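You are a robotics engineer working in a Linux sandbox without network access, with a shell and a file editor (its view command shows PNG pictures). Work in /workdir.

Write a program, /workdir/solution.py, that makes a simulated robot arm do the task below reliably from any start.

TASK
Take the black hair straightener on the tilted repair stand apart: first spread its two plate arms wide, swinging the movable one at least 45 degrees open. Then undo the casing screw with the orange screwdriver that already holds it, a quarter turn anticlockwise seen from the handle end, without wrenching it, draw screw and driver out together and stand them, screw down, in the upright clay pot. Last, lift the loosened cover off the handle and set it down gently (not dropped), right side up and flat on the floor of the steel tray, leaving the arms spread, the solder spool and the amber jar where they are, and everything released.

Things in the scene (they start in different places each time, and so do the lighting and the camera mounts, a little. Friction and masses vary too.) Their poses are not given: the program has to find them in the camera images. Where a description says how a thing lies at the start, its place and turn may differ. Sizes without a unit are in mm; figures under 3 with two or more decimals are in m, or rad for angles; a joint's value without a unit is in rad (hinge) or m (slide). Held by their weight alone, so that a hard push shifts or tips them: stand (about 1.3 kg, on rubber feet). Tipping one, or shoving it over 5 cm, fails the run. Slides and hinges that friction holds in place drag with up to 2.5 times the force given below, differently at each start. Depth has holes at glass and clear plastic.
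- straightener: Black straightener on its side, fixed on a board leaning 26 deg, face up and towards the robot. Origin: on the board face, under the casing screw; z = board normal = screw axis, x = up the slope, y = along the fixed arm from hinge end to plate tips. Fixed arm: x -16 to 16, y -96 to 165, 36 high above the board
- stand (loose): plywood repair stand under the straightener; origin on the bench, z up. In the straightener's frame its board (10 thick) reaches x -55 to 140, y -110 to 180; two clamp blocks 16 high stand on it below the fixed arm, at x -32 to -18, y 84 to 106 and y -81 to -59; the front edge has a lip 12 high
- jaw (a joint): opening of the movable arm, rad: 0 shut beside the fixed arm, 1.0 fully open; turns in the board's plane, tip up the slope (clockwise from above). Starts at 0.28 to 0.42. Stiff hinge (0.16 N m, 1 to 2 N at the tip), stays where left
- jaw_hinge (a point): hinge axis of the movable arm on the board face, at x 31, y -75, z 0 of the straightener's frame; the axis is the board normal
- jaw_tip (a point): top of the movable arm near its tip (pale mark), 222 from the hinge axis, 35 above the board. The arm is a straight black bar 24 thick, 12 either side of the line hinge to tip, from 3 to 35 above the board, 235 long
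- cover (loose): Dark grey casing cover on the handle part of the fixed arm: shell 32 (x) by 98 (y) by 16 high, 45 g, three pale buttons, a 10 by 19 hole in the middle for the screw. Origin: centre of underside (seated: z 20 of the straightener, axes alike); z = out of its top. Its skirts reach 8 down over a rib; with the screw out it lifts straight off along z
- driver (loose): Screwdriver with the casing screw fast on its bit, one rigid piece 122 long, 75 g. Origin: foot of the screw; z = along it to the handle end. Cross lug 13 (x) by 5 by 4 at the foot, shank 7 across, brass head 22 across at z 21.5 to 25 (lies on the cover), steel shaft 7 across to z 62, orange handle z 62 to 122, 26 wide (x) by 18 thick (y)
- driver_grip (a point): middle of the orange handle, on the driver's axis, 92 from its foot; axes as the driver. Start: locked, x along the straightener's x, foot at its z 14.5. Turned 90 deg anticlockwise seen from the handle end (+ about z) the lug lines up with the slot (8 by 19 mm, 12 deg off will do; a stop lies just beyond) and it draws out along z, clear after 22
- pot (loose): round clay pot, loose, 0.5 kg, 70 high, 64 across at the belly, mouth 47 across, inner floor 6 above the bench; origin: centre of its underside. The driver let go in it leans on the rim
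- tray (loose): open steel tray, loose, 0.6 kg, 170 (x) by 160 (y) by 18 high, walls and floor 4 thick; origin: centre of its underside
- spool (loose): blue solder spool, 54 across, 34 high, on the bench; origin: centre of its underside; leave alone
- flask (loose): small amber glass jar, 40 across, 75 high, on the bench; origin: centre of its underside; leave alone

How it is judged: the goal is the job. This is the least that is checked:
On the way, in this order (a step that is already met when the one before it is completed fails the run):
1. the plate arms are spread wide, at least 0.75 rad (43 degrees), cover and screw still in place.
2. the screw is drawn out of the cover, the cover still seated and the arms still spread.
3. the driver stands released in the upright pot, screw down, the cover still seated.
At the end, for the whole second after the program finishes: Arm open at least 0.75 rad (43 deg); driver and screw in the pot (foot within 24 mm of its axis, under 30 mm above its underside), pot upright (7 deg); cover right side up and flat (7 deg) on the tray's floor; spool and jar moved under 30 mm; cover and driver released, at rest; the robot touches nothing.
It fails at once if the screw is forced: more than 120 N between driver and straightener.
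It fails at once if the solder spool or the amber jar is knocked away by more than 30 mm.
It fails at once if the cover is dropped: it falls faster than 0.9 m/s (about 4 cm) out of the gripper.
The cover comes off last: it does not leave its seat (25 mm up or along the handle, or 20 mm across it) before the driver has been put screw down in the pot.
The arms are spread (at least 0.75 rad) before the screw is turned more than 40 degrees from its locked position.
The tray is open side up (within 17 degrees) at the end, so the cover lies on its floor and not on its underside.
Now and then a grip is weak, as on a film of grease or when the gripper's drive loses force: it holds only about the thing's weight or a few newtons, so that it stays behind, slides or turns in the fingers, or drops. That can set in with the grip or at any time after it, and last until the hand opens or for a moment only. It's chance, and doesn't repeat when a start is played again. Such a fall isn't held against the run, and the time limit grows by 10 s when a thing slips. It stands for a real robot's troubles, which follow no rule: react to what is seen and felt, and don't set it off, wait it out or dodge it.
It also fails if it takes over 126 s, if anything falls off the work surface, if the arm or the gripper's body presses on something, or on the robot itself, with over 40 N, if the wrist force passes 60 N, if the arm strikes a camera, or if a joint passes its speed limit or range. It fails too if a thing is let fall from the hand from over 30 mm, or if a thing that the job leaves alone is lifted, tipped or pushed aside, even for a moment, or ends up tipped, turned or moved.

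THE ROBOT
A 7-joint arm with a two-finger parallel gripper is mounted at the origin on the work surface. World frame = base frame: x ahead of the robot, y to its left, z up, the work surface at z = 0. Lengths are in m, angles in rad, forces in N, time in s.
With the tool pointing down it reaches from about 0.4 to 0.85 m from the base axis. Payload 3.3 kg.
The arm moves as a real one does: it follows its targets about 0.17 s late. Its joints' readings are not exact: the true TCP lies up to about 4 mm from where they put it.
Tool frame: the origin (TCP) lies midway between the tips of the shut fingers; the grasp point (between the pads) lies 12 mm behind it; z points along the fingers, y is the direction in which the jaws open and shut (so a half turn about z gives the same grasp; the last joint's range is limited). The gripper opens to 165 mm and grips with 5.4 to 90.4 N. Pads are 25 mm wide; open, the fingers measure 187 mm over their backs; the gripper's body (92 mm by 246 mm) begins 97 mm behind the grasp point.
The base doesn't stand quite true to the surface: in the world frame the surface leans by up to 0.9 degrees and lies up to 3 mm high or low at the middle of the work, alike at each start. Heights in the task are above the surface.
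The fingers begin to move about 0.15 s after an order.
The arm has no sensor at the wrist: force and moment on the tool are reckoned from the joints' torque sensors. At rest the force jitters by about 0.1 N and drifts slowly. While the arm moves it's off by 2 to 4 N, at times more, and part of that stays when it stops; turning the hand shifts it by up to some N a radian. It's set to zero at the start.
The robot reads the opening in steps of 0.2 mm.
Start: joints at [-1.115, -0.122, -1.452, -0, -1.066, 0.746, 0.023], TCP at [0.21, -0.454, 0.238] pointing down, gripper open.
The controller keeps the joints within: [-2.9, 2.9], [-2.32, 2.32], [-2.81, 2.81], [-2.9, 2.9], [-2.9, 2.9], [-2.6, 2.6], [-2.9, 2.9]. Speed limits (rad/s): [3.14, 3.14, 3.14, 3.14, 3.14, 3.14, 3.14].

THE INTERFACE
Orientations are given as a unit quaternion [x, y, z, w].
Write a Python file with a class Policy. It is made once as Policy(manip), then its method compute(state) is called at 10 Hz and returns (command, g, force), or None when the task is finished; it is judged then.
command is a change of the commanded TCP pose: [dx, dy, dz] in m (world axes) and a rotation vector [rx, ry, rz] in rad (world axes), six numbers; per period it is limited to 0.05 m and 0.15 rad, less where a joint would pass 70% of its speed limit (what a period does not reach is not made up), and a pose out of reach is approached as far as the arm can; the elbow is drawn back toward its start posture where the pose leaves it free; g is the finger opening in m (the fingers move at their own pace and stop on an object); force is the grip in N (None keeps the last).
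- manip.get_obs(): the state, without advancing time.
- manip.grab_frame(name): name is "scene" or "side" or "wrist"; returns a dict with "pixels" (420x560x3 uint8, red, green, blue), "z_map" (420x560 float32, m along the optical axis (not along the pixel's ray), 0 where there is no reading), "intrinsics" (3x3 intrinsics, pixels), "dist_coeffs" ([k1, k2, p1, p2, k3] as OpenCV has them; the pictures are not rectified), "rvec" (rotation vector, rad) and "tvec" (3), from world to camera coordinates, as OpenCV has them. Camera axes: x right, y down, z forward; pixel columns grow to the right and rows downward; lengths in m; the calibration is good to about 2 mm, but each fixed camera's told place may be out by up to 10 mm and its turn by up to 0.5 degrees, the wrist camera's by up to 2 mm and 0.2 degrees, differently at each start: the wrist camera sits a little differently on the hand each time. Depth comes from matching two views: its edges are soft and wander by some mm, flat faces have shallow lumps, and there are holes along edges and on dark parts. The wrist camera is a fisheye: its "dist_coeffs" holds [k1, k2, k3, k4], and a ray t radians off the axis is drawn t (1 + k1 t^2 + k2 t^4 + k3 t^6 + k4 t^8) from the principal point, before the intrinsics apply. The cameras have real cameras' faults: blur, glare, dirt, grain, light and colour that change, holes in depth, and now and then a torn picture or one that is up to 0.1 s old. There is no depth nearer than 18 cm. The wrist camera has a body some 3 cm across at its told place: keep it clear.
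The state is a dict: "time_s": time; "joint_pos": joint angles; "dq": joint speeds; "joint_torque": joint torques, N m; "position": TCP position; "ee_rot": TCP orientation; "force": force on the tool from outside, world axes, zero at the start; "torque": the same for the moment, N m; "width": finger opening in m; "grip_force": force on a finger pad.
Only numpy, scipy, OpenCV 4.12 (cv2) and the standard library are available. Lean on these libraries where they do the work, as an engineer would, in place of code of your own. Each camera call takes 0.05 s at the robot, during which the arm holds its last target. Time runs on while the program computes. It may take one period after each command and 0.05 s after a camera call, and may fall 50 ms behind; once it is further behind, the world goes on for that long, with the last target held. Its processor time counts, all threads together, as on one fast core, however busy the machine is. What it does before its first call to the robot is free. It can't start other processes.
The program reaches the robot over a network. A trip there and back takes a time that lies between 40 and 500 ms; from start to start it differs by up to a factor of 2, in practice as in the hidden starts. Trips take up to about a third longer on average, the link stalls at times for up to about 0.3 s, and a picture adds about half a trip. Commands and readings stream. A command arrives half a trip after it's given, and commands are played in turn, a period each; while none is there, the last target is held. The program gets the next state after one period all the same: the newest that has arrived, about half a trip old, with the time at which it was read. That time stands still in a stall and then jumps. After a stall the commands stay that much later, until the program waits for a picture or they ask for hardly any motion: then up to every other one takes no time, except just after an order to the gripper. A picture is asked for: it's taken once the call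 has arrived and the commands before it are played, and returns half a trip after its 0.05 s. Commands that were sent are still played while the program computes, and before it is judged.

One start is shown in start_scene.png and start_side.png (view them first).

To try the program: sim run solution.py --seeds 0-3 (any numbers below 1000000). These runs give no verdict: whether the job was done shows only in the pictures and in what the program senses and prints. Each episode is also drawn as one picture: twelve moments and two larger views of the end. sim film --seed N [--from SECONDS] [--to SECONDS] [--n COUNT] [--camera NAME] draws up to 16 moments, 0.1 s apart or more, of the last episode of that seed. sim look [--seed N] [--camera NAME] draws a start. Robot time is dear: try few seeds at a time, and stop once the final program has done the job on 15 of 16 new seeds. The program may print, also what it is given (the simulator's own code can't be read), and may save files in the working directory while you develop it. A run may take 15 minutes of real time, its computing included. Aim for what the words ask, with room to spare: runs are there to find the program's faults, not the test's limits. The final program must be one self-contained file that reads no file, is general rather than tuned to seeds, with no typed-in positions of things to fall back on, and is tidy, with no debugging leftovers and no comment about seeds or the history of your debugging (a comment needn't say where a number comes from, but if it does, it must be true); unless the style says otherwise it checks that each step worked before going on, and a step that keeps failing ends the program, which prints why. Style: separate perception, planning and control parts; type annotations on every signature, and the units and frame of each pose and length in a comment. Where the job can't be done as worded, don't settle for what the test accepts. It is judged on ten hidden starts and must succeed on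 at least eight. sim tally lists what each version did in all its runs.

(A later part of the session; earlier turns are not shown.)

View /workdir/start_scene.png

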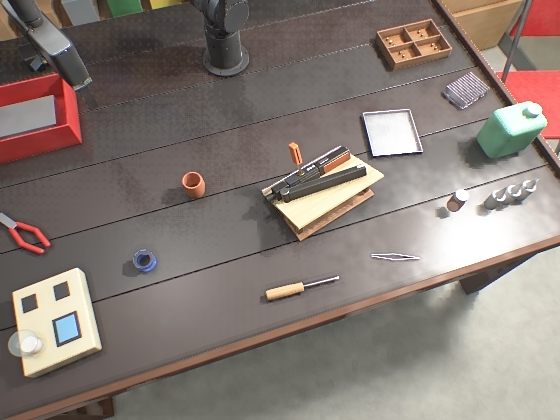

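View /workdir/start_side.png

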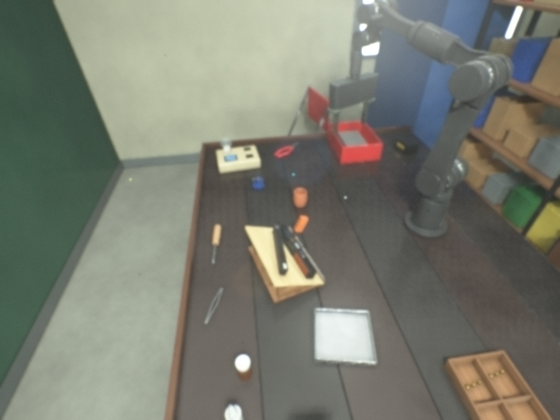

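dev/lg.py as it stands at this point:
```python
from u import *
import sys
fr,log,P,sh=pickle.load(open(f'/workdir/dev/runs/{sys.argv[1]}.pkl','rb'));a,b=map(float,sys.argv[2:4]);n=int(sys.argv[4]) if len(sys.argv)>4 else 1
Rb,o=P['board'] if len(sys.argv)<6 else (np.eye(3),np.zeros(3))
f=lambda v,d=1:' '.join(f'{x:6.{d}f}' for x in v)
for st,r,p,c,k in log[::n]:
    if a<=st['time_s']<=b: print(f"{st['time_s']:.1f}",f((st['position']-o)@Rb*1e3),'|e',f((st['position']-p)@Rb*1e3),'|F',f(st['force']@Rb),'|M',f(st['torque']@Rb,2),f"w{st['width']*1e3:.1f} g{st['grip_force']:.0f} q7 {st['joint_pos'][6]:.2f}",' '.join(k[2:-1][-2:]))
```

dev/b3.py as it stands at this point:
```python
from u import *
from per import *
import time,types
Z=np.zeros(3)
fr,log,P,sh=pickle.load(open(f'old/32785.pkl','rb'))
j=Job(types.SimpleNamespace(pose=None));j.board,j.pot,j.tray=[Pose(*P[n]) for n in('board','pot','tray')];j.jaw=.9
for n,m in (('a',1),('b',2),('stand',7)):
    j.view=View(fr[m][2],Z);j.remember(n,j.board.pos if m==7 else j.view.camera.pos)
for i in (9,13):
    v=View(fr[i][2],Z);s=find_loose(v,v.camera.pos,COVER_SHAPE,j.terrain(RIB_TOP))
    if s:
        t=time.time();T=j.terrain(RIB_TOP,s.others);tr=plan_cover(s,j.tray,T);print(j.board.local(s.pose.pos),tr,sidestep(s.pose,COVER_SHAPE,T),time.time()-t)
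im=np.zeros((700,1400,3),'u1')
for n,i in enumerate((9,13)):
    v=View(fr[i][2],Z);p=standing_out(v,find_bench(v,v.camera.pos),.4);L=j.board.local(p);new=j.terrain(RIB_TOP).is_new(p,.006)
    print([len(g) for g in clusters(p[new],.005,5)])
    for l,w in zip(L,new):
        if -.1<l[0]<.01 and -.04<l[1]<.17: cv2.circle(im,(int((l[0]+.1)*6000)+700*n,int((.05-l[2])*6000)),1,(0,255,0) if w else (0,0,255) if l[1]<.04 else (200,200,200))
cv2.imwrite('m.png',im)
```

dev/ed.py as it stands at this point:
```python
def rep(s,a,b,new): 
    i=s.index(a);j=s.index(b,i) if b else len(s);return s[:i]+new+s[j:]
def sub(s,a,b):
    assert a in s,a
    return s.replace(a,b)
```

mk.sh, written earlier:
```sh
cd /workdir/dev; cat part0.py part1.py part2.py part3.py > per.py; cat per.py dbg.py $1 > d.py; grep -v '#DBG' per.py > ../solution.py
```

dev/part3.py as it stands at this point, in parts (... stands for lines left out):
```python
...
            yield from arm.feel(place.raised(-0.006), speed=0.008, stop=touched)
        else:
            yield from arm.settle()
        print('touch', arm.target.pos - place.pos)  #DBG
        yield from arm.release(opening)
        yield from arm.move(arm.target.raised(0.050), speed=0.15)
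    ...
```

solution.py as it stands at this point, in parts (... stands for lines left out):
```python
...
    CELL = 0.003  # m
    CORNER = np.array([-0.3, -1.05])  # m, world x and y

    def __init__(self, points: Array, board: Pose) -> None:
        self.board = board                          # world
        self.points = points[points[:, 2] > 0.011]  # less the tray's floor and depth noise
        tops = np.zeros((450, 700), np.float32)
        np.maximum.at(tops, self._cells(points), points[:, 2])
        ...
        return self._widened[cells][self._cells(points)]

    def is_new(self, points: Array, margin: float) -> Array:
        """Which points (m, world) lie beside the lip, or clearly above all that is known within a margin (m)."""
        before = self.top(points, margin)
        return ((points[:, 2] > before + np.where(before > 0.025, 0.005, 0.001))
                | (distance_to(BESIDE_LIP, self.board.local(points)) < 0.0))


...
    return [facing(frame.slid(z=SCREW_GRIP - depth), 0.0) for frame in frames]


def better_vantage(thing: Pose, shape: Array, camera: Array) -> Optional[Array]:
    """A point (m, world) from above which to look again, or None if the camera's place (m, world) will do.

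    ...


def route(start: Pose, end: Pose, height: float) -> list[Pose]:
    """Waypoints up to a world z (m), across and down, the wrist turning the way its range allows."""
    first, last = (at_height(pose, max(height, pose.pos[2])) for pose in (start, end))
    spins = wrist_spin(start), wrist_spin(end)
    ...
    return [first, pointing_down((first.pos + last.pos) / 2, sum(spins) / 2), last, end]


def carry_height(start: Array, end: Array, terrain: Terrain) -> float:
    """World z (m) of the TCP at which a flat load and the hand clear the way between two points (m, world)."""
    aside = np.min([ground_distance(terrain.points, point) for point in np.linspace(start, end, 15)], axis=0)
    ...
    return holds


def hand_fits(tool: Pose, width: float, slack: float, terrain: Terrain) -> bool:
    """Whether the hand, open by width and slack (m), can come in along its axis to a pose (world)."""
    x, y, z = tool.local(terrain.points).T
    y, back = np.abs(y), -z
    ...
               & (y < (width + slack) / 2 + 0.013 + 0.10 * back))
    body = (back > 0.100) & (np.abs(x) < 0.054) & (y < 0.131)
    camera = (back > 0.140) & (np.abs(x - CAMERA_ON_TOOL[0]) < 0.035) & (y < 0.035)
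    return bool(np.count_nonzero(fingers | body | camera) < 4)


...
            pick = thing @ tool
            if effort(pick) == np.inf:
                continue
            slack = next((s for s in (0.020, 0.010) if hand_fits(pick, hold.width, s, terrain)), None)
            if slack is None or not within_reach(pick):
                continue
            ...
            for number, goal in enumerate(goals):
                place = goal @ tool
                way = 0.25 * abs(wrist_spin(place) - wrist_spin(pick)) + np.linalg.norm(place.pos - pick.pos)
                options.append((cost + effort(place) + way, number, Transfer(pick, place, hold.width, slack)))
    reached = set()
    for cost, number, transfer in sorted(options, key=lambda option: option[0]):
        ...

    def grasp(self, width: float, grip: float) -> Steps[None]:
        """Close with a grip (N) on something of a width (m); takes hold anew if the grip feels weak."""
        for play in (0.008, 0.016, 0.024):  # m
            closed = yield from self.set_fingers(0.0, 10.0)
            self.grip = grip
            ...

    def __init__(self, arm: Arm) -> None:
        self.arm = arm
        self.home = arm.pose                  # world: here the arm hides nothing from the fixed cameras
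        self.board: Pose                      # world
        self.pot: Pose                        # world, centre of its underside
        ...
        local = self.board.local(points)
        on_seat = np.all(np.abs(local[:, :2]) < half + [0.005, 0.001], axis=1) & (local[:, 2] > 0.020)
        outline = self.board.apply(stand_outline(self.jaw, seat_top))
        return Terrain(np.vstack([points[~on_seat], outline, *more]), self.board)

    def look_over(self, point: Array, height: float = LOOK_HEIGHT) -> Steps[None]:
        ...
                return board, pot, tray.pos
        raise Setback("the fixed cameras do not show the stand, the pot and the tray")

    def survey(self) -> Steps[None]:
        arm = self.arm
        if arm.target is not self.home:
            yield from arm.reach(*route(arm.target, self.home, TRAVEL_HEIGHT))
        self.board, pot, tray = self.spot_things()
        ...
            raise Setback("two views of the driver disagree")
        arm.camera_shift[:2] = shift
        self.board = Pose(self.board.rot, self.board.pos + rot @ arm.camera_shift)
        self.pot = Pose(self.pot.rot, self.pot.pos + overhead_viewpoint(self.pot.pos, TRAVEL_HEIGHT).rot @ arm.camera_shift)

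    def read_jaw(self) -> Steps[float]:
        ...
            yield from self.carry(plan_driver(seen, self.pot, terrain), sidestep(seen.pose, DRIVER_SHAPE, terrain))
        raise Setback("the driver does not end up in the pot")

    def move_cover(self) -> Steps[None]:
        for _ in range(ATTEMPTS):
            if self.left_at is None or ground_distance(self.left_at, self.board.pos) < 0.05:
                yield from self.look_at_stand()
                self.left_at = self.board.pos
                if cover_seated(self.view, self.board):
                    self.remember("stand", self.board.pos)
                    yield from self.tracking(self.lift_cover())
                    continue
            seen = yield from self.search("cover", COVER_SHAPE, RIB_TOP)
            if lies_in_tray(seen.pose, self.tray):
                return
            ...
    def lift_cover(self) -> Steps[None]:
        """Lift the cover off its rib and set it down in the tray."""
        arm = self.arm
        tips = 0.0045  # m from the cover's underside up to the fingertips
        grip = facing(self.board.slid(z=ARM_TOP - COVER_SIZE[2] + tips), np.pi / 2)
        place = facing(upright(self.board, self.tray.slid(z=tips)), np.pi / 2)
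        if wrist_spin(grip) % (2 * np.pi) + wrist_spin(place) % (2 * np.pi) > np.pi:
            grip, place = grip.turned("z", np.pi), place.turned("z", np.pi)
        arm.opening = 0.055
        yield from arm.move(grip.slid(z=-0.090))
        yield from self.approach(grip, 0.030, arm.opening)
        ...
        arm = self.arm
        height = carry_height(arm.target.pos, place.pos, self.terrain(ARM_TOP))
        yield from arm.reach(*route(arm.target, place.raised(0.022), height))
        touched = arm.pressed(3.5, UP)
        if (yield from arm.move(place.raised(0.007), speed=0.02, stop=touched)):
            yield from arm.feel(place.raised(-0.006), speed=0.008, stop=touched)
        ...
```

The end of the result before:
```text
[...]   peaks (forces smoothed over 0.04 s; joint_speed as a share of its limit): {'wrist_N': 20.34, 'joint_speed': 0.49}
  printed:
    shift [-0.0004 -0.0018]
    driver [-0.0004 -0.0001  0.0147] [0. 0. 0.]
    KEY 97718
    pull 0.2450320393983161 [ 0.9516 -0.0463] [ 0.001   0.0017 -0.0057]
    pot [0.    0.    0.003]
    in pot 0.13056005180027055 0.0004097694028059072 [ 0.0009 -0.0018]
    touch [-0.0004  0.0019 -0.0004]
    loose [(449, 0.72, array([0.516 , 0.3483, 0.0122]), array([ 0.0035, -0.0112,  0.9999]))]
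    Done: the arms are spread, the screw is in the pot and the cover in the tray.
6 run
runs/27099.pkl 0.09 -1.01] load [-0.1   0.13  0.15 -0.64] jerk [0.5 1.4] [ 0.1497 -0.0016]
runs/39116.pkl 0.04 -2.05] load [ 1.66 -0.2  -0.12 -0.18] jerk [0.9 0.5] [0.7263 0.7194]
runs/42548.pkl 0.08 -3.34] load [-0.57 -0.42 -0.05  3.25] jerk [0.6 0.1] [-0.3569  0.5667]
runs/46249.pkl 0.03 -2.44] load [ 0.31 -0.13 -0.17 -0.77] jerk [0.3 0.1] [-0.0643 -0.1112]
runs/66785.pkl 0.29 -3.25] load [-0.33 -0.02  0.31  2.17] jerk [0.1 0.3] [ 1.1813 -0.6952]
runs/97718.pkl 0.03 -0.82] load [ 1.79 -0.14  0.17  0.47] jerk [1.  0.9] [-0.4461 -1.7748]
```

```bash
cd /workdir/dev; python3 lg.py 39116 30 37 3 | cut -c1-6,90-; python3 lg.py 27099 63.5 70.5 3| cut -c1-6,90-; python3 lg.py 97718 73 77.5 2 w; cat >> b3.py <<'E'
for h in cover_holds():
    p=s.pose@h.tool
    if effort(p)<9:
        x,y,z=p.local(T.points).T;y=abs(y);b=-z
        f=((b > 0.001) & (np.abs(x) < PAD_HALF_WIDTH + 0.002 + 0.05 * b) & (y > h.width / 2)& (y < (h.width + .01) / 2 + 0.013 + 0.10 * b));bo=(b > 0.100) & (np.abs(x) < 0.054) & (y < 0.131)
        print(h.width,h.cost,p.rot[:,2],f.sum(),bo.sum(),j.board.local(T.points[f]).mean(0) if f.any() else '')
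E
python3 b3.py
```

```text
30.1  9   0.46 w50.0 g0 q7 0.41 grasp:1111 set_fingers:1101
30.4  9   0.45 w50.0 g0 q7 0.41 grasp:1111 set_fingers:1101
30.7  5   0.41 w18.0 g10 q7 0.41 unscrew:1484 grasp:1114
31.0  2   0.42 w18.0 g5 q7 0.41 unscrew:1484 grasp:1114
31.3  7   0.44 w18.0 g5 q7 0.41 unscrew:1484 grasp:1114
31.6  3   0.37 w18.0 g5 q7 0.41 unscrew:1484 grasp:1114
31.9  0   0.36 w18.0 g5 q7 0.41 grasp:1122 wait:1034
32.2  9   0.35 w18.0 g5 q7 0.41 release:1139 set_fingers:1101
32.5  0   0.37 w18.0 g5 q7 0.41 release:1139 set_fingers:1101
32.8  0   0.39 w25.7 g0 q7 0.41 grasp:1111 set_fingers:1101
33.1  8   0.36 w25.9 g0 q7 0.41 grasp:1111 set_fingers:1101
33.4  7   0.44 w18.0 g10 q7 0.41 grasp:1111 set_fingers:1101
33.7  8   0.45 w18.0 g10 q7 0.41 unscrew:1484 grasp:1114
34.0  6   0.44 w18.0 g13 q7 0.41 unscrew:1484 grasp:1114
34.3  5   0.42 w18.0 g13 q7 0.41 unscrew:1484 grasp:1114
34.6  9   0.43 w18.0 g13 q7 0.41 unscrew:1484 grasp:1114
34.9  9   0.45 w18.0 g13 q7 0.41 release:1139 set_fingers:1101
35.2  8   0.44 w18.0 g13 q7 0.41 release:1139 set_fingers:1101
35.5  0   0.39 w29.7 g0 q7 0.41 release:1139 set_fingers:1101
35.8  9   0.38 w34.1 g0 q7 0.41 grasp:1111 set_fingers:1101
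36.1  6   0.40 w34.1 g0 q7 0.41 grasp:1111 set_fingers:1101
36.4  9   0.43 w18.0 g10 q7 0.41 unscrew:1484 grasp:1114
36.7  3   0.44 w18.0 g10 q7 0.41 unscrew:1484 grasp:1114
37.0  3   0.42 w17.8 g40 q7 0.41 grasp:1122 wait:1034
63.6  0   0.35 w55.0 g0 q7 -1.92 grasp:1111 set_fingers:1101
63.9  1   0.33 w55.0 g0 q7 -1.92 grasp:1111 set_fingers:1101
64.2  9   0.33 w40.5 g0 q7 -1.92 grasp:1111 set_fingers:1101
64.5  8   0.40 w32.0 g4 q7 -1.92 lift_cover:1524 grasp:1114
64.8  4   0.33 w32.0 g4 q7 -1.92 lift_cover:1524 grasp:1114
65.0  3   0.28 w32.0 g4 q7 -1.92 lift_cover:1524 grasp:1114
65.4  1   0.31 w32.0 g4 q7 -1.92 lift_cover:1524 grasp:1114
65.7  6   0.32 w32.0 g4 q7 -1.92 grasp:1122 wait:1034
66.0  7   0.37 w32.0 g4 q7 -1.92 release:1139 set_fingers:1101
66.3  5   0.36 w33.9 g0 q7 -1.92 release:1139 set_fingers:1101
66.5  9   0.37 w39.9 g0 q7 -1.92 grasp:1111 set_fingers:1101
66.9  5   0.39 w39.9 g0 q7 -1.92 grasp:1111 set_fingers:1101
67.1  3   0.42 w32.0 g10 q7 -1.92 lift_cover:1524 grasp:1114
67.5  3   0.44 w32.0 g1 q7 -1.92 lift_cover:1524 grasp:1114
67.8  3   0.45 w32.0 g1 q7 -1.92 lift_cover:1524 grasp:1114
68.1  5   0.43 w32.0 g1 q7 -1.92 lift_cover:1524 grasp:1114
68.4  4   0.44 w32.0 g1 q7 -1.92 grasp:1122 wait:1034
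68.6  5   0.44 w32.0 g1 q7 -1.92 release:1139 set_fingers:1101
69.0  5   0.46 w32.0 g1 q7 -1.92 release:1139 set_fingers:1101
69.3  6   0.56 w47.4 g0 q7 -1.92 grasp:1111 set_fingers:1101
69.6  7   0.57 w48.1 g0 q7 -1.92 grasp:1111 set_fingers:1101
69.9  1   0.57 w37.2 g0 q7 -1.92 grasp:1111 set_fingers:1101
70.2  2   0.53 w32.0 g10 q7 -1.92 lift_cover:1524 grasp:1114
70.5  4   0.52 w31.8 g25 q7 -1.92 grasp:1122 wait:1034
73.2  514.5  346.7    8.7 |e    0.0   -0.0   -0.1 |F   -2.8   -1.5   16.4 |M  -0.44   1.05  -0.01 w31.8 g25 q7 -0.89 feel:1077 wait:1034
73.3  514.5  346.7    8.7 |e    0.0   -0.0   -0.1 |F   -4.1   -2.3   22.1 |M  -0.62   1.41  -0.00 w31.8 g25 q7 -0.89 feel:1077 wait:1034
73.5  514.4  346.8    8.7 |e   -0.0    0.0   -0.1 |F   -3.4   -4.3   23.1 |M  -1.04   1.23  -0.01 w31.8 g25 q7 -0.88 feel:1078 settle:1062
73.7  514.7  347.1    8.7 |e    0.2    0.3   -0.1 |F   -2.2   -3.0   21.6 |M  -0.96   1.02  -0.05 w31.8 g25 q7 -0.88 feel:1078 settle:1062
74.0  514.6  347.1    8.7 |e    0.2    0.3   -0.1 |F   -2.2   -3.1   21.7 |M  -0.95   1.04  -0.04 w31.8 g25 q7 -0.88 release:1139 set_fingers:1101
74.2  514.7  347.1    8.7 |e    0.2    0.3   -0.1 |F   -2.3   -3.0   21.9 |M  -0.98   1.08  -0.06 w31.8 g25 q7 -0.88 release:1139 set_fingers:1101
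74.3  514.7  347.1    8.7 |e    0.2    0.3   -0.1 |F   -2.2   -3.2   22.0 |M  -1.00   1.10  -0.05 w31.8 g25 q7 -0.88 release:1139 set_fingers:1101
74.5  513.4  350.5    6.2 |e   -1.0    3.8   -2.6 |F   -0.7    0.6    2.8 |M  -0.03   0.14  -0.03 w58.5 g0 q7 -0.88 release:1139 set_fingers:1101
74.7  513.0  350.2    6.0 |e   -1.4    3.5  -12.1 |F   -0.8    0.5    2.9 |M  -0.06   0.12  -0.03 w60.0 g0 q7 -0.89 set_down:1544 move:1051
74.9  513.9  348.8    6.0 |e   -0.6    2.1  -34.0 |F   -0.4    1.1    3.3 |M  -0.10   0.22  -0.06 w60.0 g0 q7 -0.89 set_down:1544 move:1051
75.1  513.7  348.5    6.0 |e   -0.7    1.8  -49.7 |F    0.7    1.3    2.6 |M  -0.13   0.28  -0.08 w60.0 g0 q7 -0.89 set_down:1544 move:1051
75.3  512.0  347.1    7.8 |e   -2.5    0.4  -60.4 |F    0.7    1.5    1.5 |M  -0.16   0.33  -0.11 w60.0 g0 q7 -0.89 feel:1074 move:1051
75.5  513.7  348.3   33.1 |e   -0.8    1.5  -82.2 |F   -0.7    1.3    0.3 |M  -0.14  -0.05  -0.07 w60.0 g0 q7 -0.89 feel:1074 move:1051
75.8  514.4  348.6   51.4 |e   -0.0    1.9 -139.1 |F    0.8    0.5    2.5 |M  -0.02   0.28  -0.02 w60.0 g0 q7 -0.89 feel:1074 move:1051
75.9  513.4  348.0   66.2 |e   26.6   19.6 -138.8 |F   -2.7   -0.7   -1.0 |M   0.09  -0.28   0.07 w60.0 g0 q7 -0.89 feel:1074 move:1051
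76.1  513.7  348.2   94.0 |e   61.3   42.6 -111.0 |F   -0.4    0.7    0.3 |M  -0.09   0.13  -0.04 w60.0 g0 q7 -0.89 feel:1074 move:1051
76.3  515.0  348.5  178.7 |e   96.8   65.7  -26.3 |F    1.8    4.1    3.3 |M  -0.33  -0.02  -0.22 w60.0 g0 q7 -0.86 feel:1074 move:1051
76.5  494.9  335.3  202.3 |e  106.8   72.4   -2.7 |F   -1.3    1.7    1.9 |M  -0.10  -0.22  -0.05 w60.0 g0 q7 -0.73 feel:1074 move:1051
76.8  457.5  311.0  205.9 |e   82.1   56.4    0.9 |F    0.2    0.4    1.6 |M   0.07   0.08  -0.03 w60.0 g0 q7 -0.49 feel:1074 move:1051
76.9  424.7  289.2  206.0 |e   49.3   34.7    1.0 |F   -0.5    1.1    2.6 |M   0.10  -0.02  -0.01 w60.0 g0 q7 -0.27 feel:1075 settle:1062
77.2  393.2  269.1  206.0 |e   17.8   14.6    1.0 |F    2.0    0.1    2.2 |M   0.21   0.35  -0.19 w60.0 g0 q7 -0.07 feel:1075 settle:1062
77.3  380.5  260.4  205.9 |e    5.1    5.8    0.9 |F    1.7    1.2    3.1 |M   0.15   0.23  -0.18 w60.0 g0 q7 0.01 feel:1075 settle:1062
loose [(208, 0.57, array([ 0.5679, -0.0668,  0.0297]), array([-0.9971, -0.0023, -0.0763]))]
[-0.0589  0.0026  0.0012] None [-0.012  0.     0.   ] 0.24224233627319336
loose [(203, 0.66, array([ 0.5668, -0.0699,  0.0298]), array([ 0.9973, -0.0128,  0.0729]))]
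[-0.0596 -0.0006  0.0016] None [-0.012  0.     0.   ] 0.20780348777770996
[208, 82, 22, 21, 10]
[203, 55, 10, 10, 7, 5]
0.098 0.3 [ 0.7547 -0.0576 -0.6536] 40 0 [-0.0541 -0.0035  0.0113]
0.016 0.0 [ 0.0738  0.0064 -0.9973] 141 21 [-0.0394 -0.0008 -0.0002]
0.016 1.2 [ 0.0738  0.0064 -0.9973] 7 21 [-0.0343 -0.0014  0.0024]
0.098 0.3 [ 0.0738  0.0064 -0.9973] 173 0 [-0.0505 -0.0049  0.006 ]
0.098 0.8 [ 0.0738  0.0064 -0.9973] 303 0 [-0.0456 -0.006   0.0039]
0.098 0.8 [ 0.0738  0.0064 -0.9973] 94 0 [-0.0527 -0.0067  0.0103]
0.098 1.5 [ 0.0738  0.0064 -0.9973] 513 0 [-0.0364 -0.0048  0.0088]
0.098 1.5 [ 0.0738  0.0064 -0.9973] 7 0 [-0.055 -0.059  0.012]
0.098 0.3 [-0.6503  0.0666 -0.7567] 1717 4713 [ 0.0002 -0.0164  0.023 ]
```

```bash
cd /workdir/dev; python3 - <<'E'
from ed import *
s=open('part1.py').read()
s=sub(s,"    def __init__(self, points: Array, board: Pose) -> None:\n        self.board = board                          # world\n",'''    def __init__(self, points: Array, board: Pose, seat_top: float) -> None:
        """board: its frame (world); seat_top: the board z (m) up to which the cover's seat is filled."""
        self.board = board
        above_seat = [(0.0, 0.0, seat_top + 0.014), (0.014, 0.045, 0.010)]
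        self.vacant = np.vstack([BESIDE_LIP, [above_seat]])  # boxes (m, board frame)
''')
s=sub(s,"distance_to(BESIDE_LIP,","distance_to(self.vacant,").replace("lie beside the lip, or","lie in a vacant box, or")
open('part1.py','w').write(s)

s=open('part2.py').read()
s=sub(s,'''slack: float, terrain: Terrain) -> bool:
    """Whether the hand, open by width and slack (m), can come in along its axis to a pose (world)."""''','''slack: float, terrain: Terrain, graze: bool = False) -> bool:
    """Whether the hand, open by width and slack (m), can come in along its axis to a pose (world).

    With graze, the fingers may use up a little of their safety margin.
    """''')
s=sub(s,"    return bool(np.count_nonzero(fingers | body | camera) < 4)","    return bool(np.count_nonzero(fingers) < (10 if graze else 4) and np.count_nonzero(body | camera) < 4)")
s=sub(s,"            slack = next((s for s in (0.020, 0.010) if hand_fits(pick, hold.width, s, terrain)), None)","            slacks = (s for s in (0.020, 0.010) if hand_fits(pick, hold.width, s, terrain, hold.cost > 1.0))\n            slack = next(slacks, None)")
s=rep(s,'    """Waypoints up to','def carry_height','''    """Waypoints up to a world z (m), across and down, round the base and the way the wrist's range allows."""
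    first, last = (at_height(pose, max(height, pose.pos[2])) for pose in (start, end))
    middle = (first.pos + last.pos) / 2
    middle[:2] *= max(1.0, 0.32 / np.hypot(middle[0], middle[1]))
    spins = wrist_spin(start), wrist_spin(end)
    if abs(spins[1] - spins[0]) > 2.2:
        return [first, pointing_down(middle, sum(spins) / 2), last, end]
    half_turn = Rotation.from_rotvec(rotation_between(first.rot, last.rot) / 2).as_matrix()
    return [first, Pose(half_turn @ first.rot, middle), last, end]


''')
s=sub(s,"def better_vantage",'''def cover_grips(board: Pose, tray: Pose) -> tuple[Pose, Pose]:
    """Tool (world) across the seated cover, and with the cover on the tray's floor."""
    tips = 0.0045  # m from the cover's underside up to the fingertips
    frames = board.slid(z=ARM_TOP - COVER_SIZE[2] + tips), upright(board, tray.slid(z=tips))
    options = [(facing(frames[0], spin), facing(frames[1], spin)) for spin in (np.pi / 2, -np.pi / 2)]
    return min(options, key=lambda poses: max(abs(wrist_spin(pose)) for pose in poses))


def better_vantage''')
s=sub(s,"                options.append((cost + effort(place) + way, number, Transfer(pick, place, hold.width, slack)))","                options.append((cost + effort(place) + way, number, Transfer(pick, place, hold.width, slack)))")
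open('part2.py','w').write(s)

s=open('part3.py').read()
s=sub(s,"*more]), self.board)","*more]), self.board, seat_top)")
s=sub(s,"self.home = arm.pose  ","self.home = arm.target")
s=sub(s,"(0.008, 0.016, 0.024)","(0.008, 0.012, 0.016, 0.020)")
s=sub(s,"        self.pot = Pose(self.pot.rot, self.pot.pos + overhead_viewpoint(self.pot.pos, TRAVEL_HEIGHT).rot @ arm.camera_shift)","""        over_pot = overhead_viewpoint(self.pot.pos, TRAVEL_HEIGHT).rot
        self.pot = Pose(self.pot.rot, self.pot.pos + over_pot @ arm.camera_shift)""")
s=rep(s,"        tips = 0.0045","        arm.opening = 0.055","        grip, place = cover_grips(self.board, self.tray)\n")
s=rep(s,"        touched = arm.pressed(3.5, UP)","        print('touch'",'''        arm.grip = 12.0
        yield from arm.wait(0.3)
        arm.target = arm.pose
        touched = arm.pressed(3.5, UP)
        if (yield from arm.move(place.raised(0.003), speed=0.018, stop=touched)):
            yield from arm.feel(place.raised(-0.005), speed=0.003, stop=touched)
        else:
            yield from arm.wait(0.8)
            if not touched():
                yield from arm.feel(place.raised(-0.005), speed=0.005, stop=touched)
''')
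s=sub(s,'''    def move_cover(self) -> Steps[None]:
''','''    def move_cover(self) -> Steps[None]:
        """Get the cover into the tray from wherever it is, and see that it lies right."""
''')
s=rep(s,"                self.left_at = self.board.pos\n                print('jaw'","            seen = yield from self.search(\"cover\"",'''                untouched, self.left_at = self.left_at is None, self.board.pos
                if cover_seated(self.view, self.board) or cover_seated(self.arm.picture("wrist"), self.board):
                    self.remember("stand", self.board.pos)
                    yield from self.tracking(self.lift_cover())
                    continue
                if untouched:
                    print("The cover left its seat before it was lifted.")
''')
s=sub(s,'''    def survey(self) -> Steps[None]:
''','''    def survey(self) -> Steps[None]:
        """Find the stand roughly, and the pot and the tray closely."""
''')
open('part3.py','w').write(s)
E
sh mk.sh; python3 b3.py | head -12 | cut -c1-150;  awk 'length>118{print FNR": "length}' ../solution.py; wc -l ../solution.py; sed -n '/^# Control/,$p' ../solution.py
```

```text
895: 121
1586 ../solution.py
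# Control
# ======================================================================================

PERIOD = 0.1  # s
ATTEMPTS = 5


class Setback(Exception):
    """An attempt went wrong in a way that a fresh look and another attempt may mend."""


class StepFailed(Exception):
    """A step of the job did not work, retries included."""


class Arm:
    """Motion and grip primitives, and the cameras."""

    def __init__(self, manip: Any) -> None:
        self.manip = manip
        self.state: dict[str, Any] = manip.get_obs()
        self.target = self.pose                    # where the tool is meant to be, world
        self.opening = float(self.state["width"])  # m, commanded
        self.grip = 20.0                           # N, commanded
        self.held_width: Optional[float] = None    # m, while something is held
        self.camera_shift = np.zeros(3)            # m, tool frame: true less told place of the wrist camera

    @property
    def pose(self) -> Pose:
        """Measured tool pose, world."""
        return Pose(Rotation.from_quat(self.state["ee_rot"]).as_matrix(), np.array(self.state["position"]))

    @property
    def force(self) -> Array:
        """Force on the tool (N, world axes); only changes in it mean much."""
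        return np.array(self.state["force"])

    @property
    def moment(self) -> Array:
        """Moment on the tool about the wrist (N m, world axes); only changes in it mean much."""
        return np.array(self.state["torque"])

    def picture(self, camera: str) -> View:
        shift = self.target.rot @ self.camera_shift if camera == "wrist" else np.zeros(3)
        return View(self.manip.grab_frame(camera), shift)

    def on_target(self, tolerance: float) -> bool:
        """Whether the tool is turned as it should be and within a tolerance (m) of its place."""
        return bool(np.linalg.norm(self.pose.pos - self.target.pos) < tolerance
                    and np.linalg.norm(rotation_between(self.pose.rot, self.target.rot)) < 0.012)

    def pressed(self, limit: float, direction: Optional[Array] = None) -> Stop:
        """A test for the force growing from now on by a limit (N), in any or in one direction (world)."""
        start = self.force
        if direction is None:
            return lambda: bool(np.linalg.norm(self.force - start) > limit)
        return lambda: bool((self.force - start) @ direction > limit)

    def centring(self) -> Array:
        """A correction (m, world axes) that draws the TCP back onto the target's z axis."""
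        return -0.05 * self.target.rot[:, :2] @ np.clip(self.target.local(self.pose.pos)[:2], -0.002, 0.002)

    def holds_firmly(self) -> bool:
        """Whether the grip has its force and the thing has not prised the fingers apart."""
        return (self.held_width is not None and self.state["width"] < self.held_width + 0.0012
                and self.state["grip_force"] > 0.7 * self.grip)

    def step(self, goal: Pose, steer: Optional[Steer] = None) -> Steps[None]:
        """Command a tool pose (world) for one period."""
        change = np.concatenate([goal.pos - self.target.pos, rotation_between(self.target.rot, goal.rot)])
        if steer is not None:
            change[:3] += steer()
        self.target = goal
        yield change, self.opening, self.grip
        if self.held_width is not None and self.state["width"] < 0.6 * self.held_width:
            self.held_width = None
            raise Setback("it slipped out of the fingers")

    def wait(self, duration: float, steer: Optional[Steer] = None) -> Steps[None]:
        for _ in range(round(duration / PERIOD)):
            yield from self.step(self.target, steer)

    def move(self, *waypoints: Pose, speed: float = 0.30, rate: float = 1.2, steer: Optional[Steer] = None,
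             stop: Optional[Stop] = None) -> Steps[bool]:
        """Pass through tool poses (world) at a speed (m/s) and turn rate (rad/s).

        Returns False, with the target where the tool was, if stop() came true on the way.
        """
        poses = [self.target, *waypoints]
        turns = [rotation_between(a.rot, b.rot) for a, b in zip(poses, waypoints)]
        spans = [max(np.linalg.norm(b.pos - a.pos) / speed, np.linalg.norm(t) / rate, 1e-3)
                 for a, b, t in zip(poses, waypoints, turns)]
        knots = np.concatenate([[0.0], np.cumsum(spans)])
        pace = np.convolve(np.ones(int(np.ceil(knots[-1] / PERIOD))), np.ones(4 if speed > 0.1 else 2))
        for progress in np.interp(np.cumsum(pace) / pace.sum() * knots[-1], knots, np.arange(len(poses))):
            leg = min(int(progress), len(turns) - 1)
            start, share = poses[leg], progress - leg
            yield from self.step(Pose(Rotation.from_rotvec(share * turns[leg]).as_matrix() @ start.rot,
                                      start.pos + share * (poses[leg + 1].pos - start.pos)), steer)
            if stop is not None and stop():
                yield from self.step(self.pose)
                return False
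        return True

    def settle(self, steer: Optional[Steer] = None, stop: Optional[Stop] = None) -> Steps[bool]:
        """Wait until the commands have been played and the arm is still; stop is as for move()."""
        began = self.state["time_s"]
        for _ in range(25):
            yield from self.step(self.target, steer)
            if stop is not None and stop():
                yield from self.step(self.pose)
                return False
            waited = self.state["time_s"] - began
            if np.abs(self.state["dq"]).max() < 0.025 and waited > (0.3 if self.on_target(0.003) else 1.2):
                break
        return True

    def feel(self, *waypoints: Pose, speed: float, stop: Stop, rate: float = 1.2,
             steer: Optional[Steer] = None) -> Steps[bool]:
        """Move and come to rest, watching stop() throughout; returns whether the way was free."""
        free = ((yield from self.move(*waypoints, speed=speed, rate=rate, steer=steer, stop=stop))
                and (yield from self.settle(steer, stop)))
        if not free:
            yield from self.wait(0.5)
            yield from self.settle()
        return free

    def reach(self, *waypoints: Pose, speed: float = 0.30) -> Steps[None]:
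        """Move through free space, come to rest, and make up what the arm fell short."""
        if not (yield from self.feel(*waypoints, speed=speed, stop=self.pressed(30.0))):
            raise Setback("the hand ran into something")
        for _ in range(3):
            if self.on_target(0.0025):
                return
            self.target = self.pose
            yield from self.move(waypoints[-1], speed=0.1, rate=0.6)
            yield from self.settle()
        if np.linalg.norm(self.pose.pos - self.target.pos) > 0.006:
            self.target = self.pose
            raise Setback("the arm did not get to where it was sent")

    def set_fingers(self, opening: float, grip: float) -> Steps[float]:
        """Order an opening (m) and a grip (N); returns the opening (m) at which the fingers stop."""
        self.opening, self.grip = opening, grip
        began, first = self.state["time_s"], self.state["width"]
        for _ in range(25):
            before = self.state
            yield from self.step(self.target)
            now, width = self.state["time_s"], self.state["width"]
            still = now - before["time_s"] > 0.05 and abs(width - before["width"]) < 0.0005
            if abs(width - opening) < 0.001 or (still and (abs(width - first) > 0.003 or now - began > 1.3)):
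                break
        return float(self.state["width"])

    def grasp(self, width: float, grip: float) -> Steps[None]:
        """Close with a grip (N) on something of a width (m); takes hold anew if the grip feels weak."""
        for play in (0.008, 0.012, 0.016, 0.020):  # m
            closed = yield from self.set_fingers(0.0, 10.0)
            self.grip = grip
            for _ in range(12):
                yield from self.step(self.target)
                closed = float(self.state["width"])
                if self.state["grip_force"] > 0.7 * grip and abs(closed - width) < 0.002:
                    break
            if abs(closed - width) > 0.004:
                yield from self.release(width + 0.024)
                raise Setback(f"the fingers closed to {closed * 1000:.0f} mm, not {width * 1000:.0f} mm")
            self.held_width = closed
            yield from self.wait(0.2)
            if self.holds_firmly():
                return
            print(f"Weak grip at {self.state['time_s']:.1f} s: taking hold anew")
            yield from self.release(closed + play)
        raise Setback("the grip stays weak")

    def keep_hold(self, width: float) -> Steps[None]:
        """Take hold anew of a supported thing of a width (m) if the grip has given way."""
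        if not self.holds_firmly():
            print(f"Weak grip at {self.state['time_s']:.1f} s: taking hold anew")
            yield from self.release(self.state["width"] + 0.008)
            yield from self.grasp(width, self.grip)

    def release(self, opening: float) -> Steps[None]:
        """Open the fingers (m)."""
        self.held_width = None
        yield from self.set_fingers(opening, self.grip)


class ScrewGuide:
    """Keeps the screw centred in its slot and free of side load, which would drag the cover off."""

    def __init__(self, arm: Arm, board: Pose, unloaded: list[tuple[Array, Array]]) -> None:
        """unloaded: force and moment readings (world axes) of the empty hand, before and after its quarter turn."""
        self.arm, self.board, self.unloaded = arm, board, unloaded

    def side_load(self) -> Array:
        """Force on the screw along board x and y (N), from the moment, which reads steadier than the force."""
        share = bearing(-self.arm.pose.rot[:, 0] @ self.board.rot) / (np.pi / 2)
        moment = (self.arm.moment - (1 - share) * self.unloaded[0][1] - share * self.unloaded[1][1]) @ self.board.rot
        lever = 0.45  # m from the wrist to the screw
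        return np.array([-moment[1], moment[0]]) / lever

    def pull(self) -> float:
        """Force (N) with which the unlocked screw is held back."""
        return float((self.unloaded[1][0] - self.arm.force) @ self.board.rot[:, 2])

    def drift(self) -> float:
        """How far (m) the TCP is off its target along the slot."""
        return float((self.arm.pose.pos - self.arm.target.pos) @ self.board.rot[:, 1])

    def steer(self) -> Array:
        """A correction (m, world axes) that gives way to the side load and takes back the drift."""
        load = np.clip(self.side_load(), -6.0, 6.0)
        give = 2.5e-5 * (load - np.clip(load, -0.4, 0.4))
        return self.board.rot[:, :2] @ (give - [0.0, 0.05 * np.clip(self.drift(), -0.002, 0.002)])

    def relax(self, stop: Optional[Stop] = None) -> Steps[None]:
        """Come to rest and go on steering until the screw stands free, or stop() comes true."""
        yield from self.arm.settle(self.steer)
        calm = 0
        for _ in range(30):
            free = np.abs(self.side_load()).max() < 1.1 and abs(self.drift()) < 0.0012
            calm = calm + 1 if free or (stop is not None and stop()) else 0
            if calm >= 4:
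                return
            yield from self.arm.wait(PERIOD, self.steer)

    def caught(self) -> bool:
        return self.pull() > 6.5

    def draw_out(self) -> Steps[None]:
        """Draw the lug through the slot, a little way first; if it catches, try further along the slot."""
        arm, seat = self.arm, self.arm.target
        shifts = [0.0, 0.003, -0.003]  # m, along the slot
        for _ in range(ATTEMPTS):
            start = seat.slid(x=shifts[0])
            yield from arm.move(start, speed=0.01)
            yield from arm.keep_hold(HANDLE_SIZE[1])
            yield from self.relax()
            yield from arm.move(start.slid(z=-0.006), speed=0.015, steer=self.steer)
            yield from self.relax(self.caught)
            firm = arm.holds_firmly()
            if firm and not self.caught():
                if (yield from arm.move(start.slid(z=-0.034), speed=0.017, steer=self.steer,
                                        stop=lambda: self.pull() > 9.0)):
                    return
            yield from arm.feel(start, speed=0.02, stop=lambda: self.pull() < -10.0)
            shifts = shifts[1:] if firm else shifts
            if not shifts:
                break
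        raise Setback("the screw does not come out")


class Job:
    """The steps of the job, each checked and, if need be, repeated."""

    def __init__(self, arm: Arm) -> None:
        self.arm = arm
        self.home = arm.target                # world: here the arm hides nothing from the fixed cameras
        self.board: Pose                      # world
        self.pot: Pose                        # world, centre of its underside
        self.tray: Pose                       # world, centre of its floor
        self.view: View                       # the latest wrist view
        self.jaw: Optional[float] = None      # rad, as last seen
        self.scenery: dict[str, Array] = {}   # m, world: what stands around the stand, the pot and the tray
        self.unloaded: list[tuple[Array, Array]] = []  # see ScrewGuide
        self.left_at: Optional[Array] = None  # m, world: where the part being moved last left the hand

    def run(self) -> Steps[None]:
        try:
            yield from self.retry("finding the things", self.survey)
            yield from self.retry("calibrating the wrist camera", self.calibrate_camera)
            yield from self.retry("spreading the arms", self.spread_arms)
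            yield from self.retry("moving the screw to the pot", self.move_driver)
            yield from self.retry("moving the cover to the tray", self.move_cover)
            print("Done: the arms are spread, the screw is in the pot and the cover in the tray.")
        except StepFailed as failure:
            print(f"Stopped: {failure}")

    def retry(self, name: str, attempt: Callable[[], Steps[None]]) -> Steps[None]:
        self.left_at, reason = None, ""
        for count in range(ATTEMPTS):
            try:
                if count > 0:
                    yield from self.back_off()
                return (yield from attempt())
            except Setback as setback:
                reason = str(setback)
                print(f"Setback at {self.arm.state['time_s']:.1f} s, {name}: {reason}")
        raise StepFailed(f"{name} kept failing: {reason}")

    def back_off(self) -> Steps[None]:
        """Get the hand empty and clear of everything."""
        arm = self.arm
        if arm.held_width is not None:
            yield from self.put_aside()
< truncated lines 299-349 >
    def look_at_stand(self) -> Steps[None]:
        goal = viewpoint(self.board, 0.0, OVER_STAND)
        yield from self.arm.reach(*route(self.arm.target, goal, LOOK_HEIGHT))
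        self.board = yield from self.observe("stand", lambda view: measure_board(view, self.board))

    def search(self, name: str, shape: Array, seat_top: float) -> Steps[Sighting]:
        """Find a loose part, first where it left the hand, and look at it from close enough to grasp it."""
        known = self.terrain(seat_top)
        outward = unit(self.left_at * [1, 1, 0])
        places = [self.left_at - 0.04 * outward, self.left_at - 0.15 * outward,
                  self.board.apply([-0.100, 0.030, 0.0]), self.pot.pos, self.tray.pos, self.left_at + 0.12 * outward]
        for place in places:
            yield from self.look_over(place)
            self.view = self.arm.picture("wrist")
            seen = find_loose(self.view, place, shape, known)
            if seen is not None:
                self.left_at = seen.pose.pos
                better = better_vantage(seen.pose, shape, self.view.camera.pos)
                if better is None:
                    return seen
                yield from self.look_over(better)
                return (yield from self.observe(name, lambda view: find_loose(view, seen.pose.pos, shape, known)))
        raise Setback(f"the {name} is nowhere to be seen")

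    # ---- the steps ----

    def spot_things(self) -> tuple[Pose, Array, Array]:
        """Rough board frame, pot centre and tray centre (m, world) from the fixed cameras."""
        board = pot = tray = None
        for camera in ("scene", "scene", "side", "scene", "side"):
            view = self.arm.picture(camera)
            bench = find_bench(view)
            if bench is None:
                continue
            board = board or spot_board(view, bench)
            tray = tray or find_tray(view, bench.slid(x=REACH[1] / 2), 0.75)
            if pot is None and board is not None:
                pot = spot_pot(view, bench, board)
            if pot is not None and tray is not None:
                return board, pot, tray.pos
        raise Setback("the fixed cameras do not show the stand, the pot and the tray")

    def survey(self) -> Steps[None]:
        """Find the stand roughly, and the pot and the tray closely."""
        arm = self.arm
        if arm.target is not self.home:
            yield from arm.reach(*route(arm.target, self.home, TRAVEL_HEIGHT))
        self.board, pot, tray = self.spot_things()
        arm.opening = 0.0
        for point in sorted([pot, tray], key=lambda p: ground_distance(p, self.home.pos)):
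            yield from self.look_over(point, TRAVEL_HEIGHT)
            if point is pot:
                self.pot = yield from self.observe("pot", lambda view: measure_pot(view, pot))
            else:
                self.tray = yield from self.observe("tray", lambda view: measure_tray(view, tray))
            self.remember("pot" if point is pot else "tray", point)

    def calibrate_camera(self) -> Steps[None]:
        """Find how the camera sits across the hand, from the handle seen with the hand turned two ways."""
        arm = self.arm
        yield from self.look_at_stand()
        self.jaw = measure_jaw(self.view, self.board)
        first = measure_handle_end(self.view, self.board)
        if first is None:
            raise Setback("the driver is not to be seen")
        rot, self.unloaded = arm.target.rot, [(arm.force, arm.moment)]
        yield from arm.reach(viewpoint(self.board, np.pi / 2, OVER_STAND))
        second = yield from self.observe("driver", lambda view: measure_handle_end(view, self.board))
        self.unloaded.append((arm.force, arm.moment))
        shift = np.linalg.lstsq((arm.target.rot - rot)[:, :2], first.pos - second.pos, rcond=None)[0]
        if np.linalg.norm(shift) > 0.005:
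            raise Setback("two views of the driver disagree")
        arm.camera_shift[:2] = shift
        self.board = Pose(self.board.rot, self.board.pos + rot @ arm.camera_shift)
        over_pot = overhead_viewpoint(self.pot.pos, TRAVEL_HEIGHT).rot
        self.pot = Pose(self.pot.rot, self.pot.pos + over_pot @ arm.camera_shift)

    def read_jaw(self) -> Steps[float]:
        """Look at the stand and return the opening of the movable arm (rad)."""
        yield from self.look_at_stand()
        return (measure_jaw(self.view, self.board)
                or (yield from self.observe("movable arm", lambda view: measure_jaw(view, self.board))))

    def spread_arms(self) -> Steps[None]:
        """Put the shut fingers between the arms and push the movable one round its hinge."""
        arm = self.arm
        arm.opening = 0.0
        opening, self.jaw = self.jaw or (yield from self.read_jaw()), None
        board, depth = self.board, 0.016  # m, board z of the fingertips
        if opening < JAW_ENOUGH:
            yield from arm.move(pusher(board, opening, 0.012, OVER_STAND))
            yield from arm.reach(pusher(board, opening, 0.012, JAW_TOP + 0.012))
            if not (yield from arm.feel(pusher(board, opening, 0.012, depth), speed=0.05, stop=arm.pressed(10.0))):
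                raise Setback("the fingers do not fit between the arms")
            arc = [pusher(board, angle, 0.0, depth) for angle in np.linspace(opening, JAW_GOAL, 10)]
            yield from arm.feel(*arc, speed=0.05, stop=arm.pressed(12.0))
            yield from arm.move(arm.target.slid(y=0.008, z=-0.005), arm.target.slid(y=0.010, z=depth - OVER_STAND))
            opening = yield from self.read_jaw()
        if opening < JAW_ENOUGH:
            raise Setback(f"the arms are only {np.degrees(opening):.0f} degrees apart")
        self.jaw = opening
        self.remember("stand", self.board.pos)

    def driver_in_hole(self) -> Steps[Optional[Pose]]:
        """The driver's frame (world) if it is still in the screw hole."""
        end = None
        if self.left_at is None:
            end, self.left_at = measure_handle_end(self.view, self.board), self.board.pos
        if ground_distance(self.left_at, self.board.pos) > 0.13:
            return None
        if end is None:
            yield from self.look_at_stand()
            end = measure_handle_end(self.view, self.board)
        if end is not None:
            return standing_driver(self.board, end)
        yield from self.look_over(self.board.pos)
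        return measure_leaning_driver(self.arm.picture("wrist"), self.board)

    def move_driver(self) -> Steps[None]:
        """Get the driver into the pot from wherever it is, and see that it stands there."""
        for _ in range(ATTEMPTS):
            driver = yield from self.driver_in_hole()
            if driver is not None:
                yield from self.tracking(self.unscrew(driver))
            if ground_distance(self.left_at, self.pot.pos) < 0.10:
                yield from self.look_over(self.pot.pos)
                self.pot = yield from self.observe("upright pot", lambda view: measure_pot(view, self.pot.pos))
                if driver_in_pot(self.view, self.pot) or driver_in_pot(self.arm.picture("wrist"), self.pot):
                    return self.remember("filled pot", self.pot.pos)
            seen = yield from self.search("driver", DRIVER_SHAPE, ARM_TOP)
            terrain = self.terrain(ARM_TOP, seen.others)
            yield from self.carry(plan_driver(seen, self.pot, terrain), sidestep(seen.pose, DRIVER_SHAPE, terrain))
        raise Setback("the driver does not end up in the pot")

    def move_cover(self) -> Steps[None]:
        """Get the cover into the tray from wherever it is, and see that it lies right."""
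        for _ in range(ATTEMPTS):
            if self.left_at is None or ground_distance(self.left_at, self.board.pos) < 0.05:
                yield from self.look_at_stand()
                untouched, self.left_at = self.left_at is None, self.board.pos
                if cover_seated(self.view, self.board) or cover_seated(self.arm.picture("wrist"), self.board):
                    self.remember("stand", self.board.pos)
                    yield from self.tracking(self.lift_cover())
                    continue
                if untouched:
                    print("The cover left its seat before it was lifted.")
            seen = yield from self.search("cover", COVER_SHAPE, RIB_TOP)
            if lies_in_tray(seen.pose, self.tray):
                return
            terrain = self.terrain(RIB_TOP, seen.others)
            yield from self.carry(plan_cover(seen, self.tray, terrain), sidestep(seen.pose, COVER_SHAPE, terrain))
        raise Setback("the cover does not end up flat in the tray")

    # ---- handling the parts ----

    def tracking(self, action: Steps[None]) -> Steps[None]:
        """Run an action and note where the hand was when it ended, well or badly."""
        try:
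            yield from action
        finally:
            self.left_at = self.arm.pose.pos

    def approach(self, grip: Pose, distance: float, opening: float) -> Steps[None]:
        """From a distance (m) back along the tool's axis, go to a grip pose (world) with an opening (m)."""
        arm = self.arm
        arm.opening = opening
        yield from arm.reach(grip.slid(z=-distance))
        if not (yield from arm.feel(grip, speed=0.05, steer=arm.centring, stop=arm.pressed(9.0))):
            if np.linalg.norm(arm.target.pos - grip.pos) > 0.005:
                raise Setback("something is in the fingers' way")
            yield from arm.move(arm.target.raised(0.0025), speed=0.02)

    def unscrew(self, driver: Pose) -> Steps[None]:
        """Turn the screw free, draw it out and stand it in the pot; driver: its frame (world)."""
        arm, guide = self.arm, ScrewGuide(self.arm, self.board, self.unloaded)
        grip, square, unlocked = screw_grips(self.board, driver)
        arm.opening = 0.050
        yield from arm.move(Pose(grip.rot, (arm.target.pos + grip.slid(z=-0.080).pos) / 2))
        yield from self.approach(grip, 0.055, arm.opening)
        yield from arm.grasp(HANDLE_SIZE[1], 40.0)
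        try:
            resists = arm.pressed(22.0)
            if grip.rot[:, 2] @ square.rot[:, 2] < np.cos(0.01):
                yield from arm.feel(square, speed=0.02, rate=0.25, stop=resists)
            if not (yield from arm.feel(unlocked, speed=0.02, rate=0.55, steer=guide.steer, stop=resists)):
                raise Setback("the screw resists turning")
            yield from guide.draw_out()
        except Setback:
            yield from arm.release(0.080)
            raise
        yield from arm.move(arm.target.slid(z=-0.035), speed=0.15)
        held = upright(arm.target.turned("y", np.pi), self.pot.slid(z=POT_FLOOR + SCREW_GRIP))
        yield from self.into_pot(within_wrist_range(facing(held, 0.0)), 0.080)

    def into_pot(self, place: Pose, opening: float) -> Steps[None]:
        """Stand the driver in the pot and open (m); place: the tool (world) with the foot on the pot's floor."""
        arm = self.arm
        yield from arm.reach(*route(arm.target, place.raised(0.105), TRAVEL_HEIGHT))
        arm.grip = 15.0
        touched = arm.pressed(5.0, UP)
        if (yield from arm.move(place.raised(0.040), speed=0.05, stop=touched)):
            yield from arm.feel(place.raised(0.003), speed=0.025, stop=touched)
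        if arm.target.pos[2] - place.pos[2] > 0.036:
            raise Setback("the driver meets the pot's rim")
        yield from arm.release(opening)
        yield from arm.move(arm.target.slid(z=-0.055), speed=0.15)

    def lift_cover(self) -> Steps[None]:
        """Lift the cover off its rib and set it down in the tray."""
        arm = self.arm
        grip, place = cover_grips(self.board, self.tray)
        arm.opening = 0.055
        yield from arm.move(grip.slid(z=-0.090))
        yield from self.approach(grip, 0.030, arm.opening)
        yield from arm.grasp(COVER_SIZE[0], 25.0)
        if not (yield from arm.move(arm.target.slid(z=-0.018), speed=0.02, stop=arm.pressed(10.0))):
            yield from arm.feel(grip, speed=0.02, stop=arm.pressed(20.0))
            yield from arm.release(0.055)
            raise Setback("the cover sticks")
        yield from arm.move(arm.target.slid(z=-0.040), speed=0.15)
        yield from self.set_down(place, 0.060)

    def set_down(self, place: Pose, opening: float) -> Steps[None]:
        """Carry a flat load to a tool pose (world), lower it until it touches, and open (m)."""
        arm = self.arm
        height = carry_height(arm.target.pos, place.pos, self.terrain(ARM_TOP))
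        yield from arm.reach(*route(arm.target, place.raised(0.022), height))
        arm.grip = 12.0
        yield from arm.wait(0.3)
        arm.target = arm.pose
        touched = arm.pressed(3.5, UP)
        if (yield from arm.move(place.raised(0.003), speed=0.018, stop=touched)):
            yield from arm.feel(place.raised(-0.005), speed=0.003, stop=touched)
        else:
            yield from arm.wait(0.8)
            if not touched():
                yield from arm.feel(place.raised(-0.005), speed=0.005, stop=touched)
        yield from arm.release(opening)
        yield from arm.move(arm.target.raised(0.050), speed=0.15)

    def carry(self, transfer: Optional[Transfer], aside: Array) -> Steps[None]:
        """Pick up a loose part, shift it aside (m, world axes), lift it and put it where the transfer says."""
        if transfer is None:
            raise Setback("the hand cannot get at it where it lies")
        arm, opening = self.arm, transfer.width + transfer.slack
        arm.opening = opening
        yield from arm.move(*route(arm.target, transfer.pick.slid(z=-0.040), LOOK_HEIGHT))
        yield from self.approach(transfer.pick, 0.040, opening)
        yield from arm.grasp(transfer.width, 30.0)
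        free = Pose(arm.target.rot, arm.target.pos + aside)
        if not (yield from arm.move(free.raised(0.003), free.raised(0.030), speed=0.05, stop=arm.pressed(12.0))):
            yield from arm.feel(transfer.pick, speed=0.02, stop=arm.pressed(20.0))
            yield from arm.release(opening)
            raise Setback("it is caught on something")
        if ground_distance(transfer.place.pos, self.pot.pos) < POT_RIM_RADIUS:
            yield from self.tracking(self.into_pot(transfer.place, 0.060))
        else:
            yield from self.tracking(self.set_down(transfer.place, opening))


class Policy:
    """Runs the job one command at a time."""

    def __init__(self, manip: Any) -> None:
        cv2.setNumThreads(1)
        self.arm = Arm(manip)
        self.steps = Job(self.arm).run()

    def compute(self, state: dict[str, Any]) -> Optional[Command]:
        self.arm.state = state
        return next(self.steps, None)
Traceback (most recent call last):
  File "/workdir/dev/b3.py", line 6, in <module>
    j=Job(types.SimpleNamespace(pose=None));j.board,j.pot,j.tray=[Pose(*P[n]) for n in('board','pot','tray')];j.jaw=.9
  File "/workdir/dev/per.py", line 1231, in __init__
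    self.home = arm.target                # world: here the arm hides nothing from the fixed cameras
                ^^^^^^^^^^
AttributeError: 'types.SimpleNamespace' object has no attribute 'target'
```

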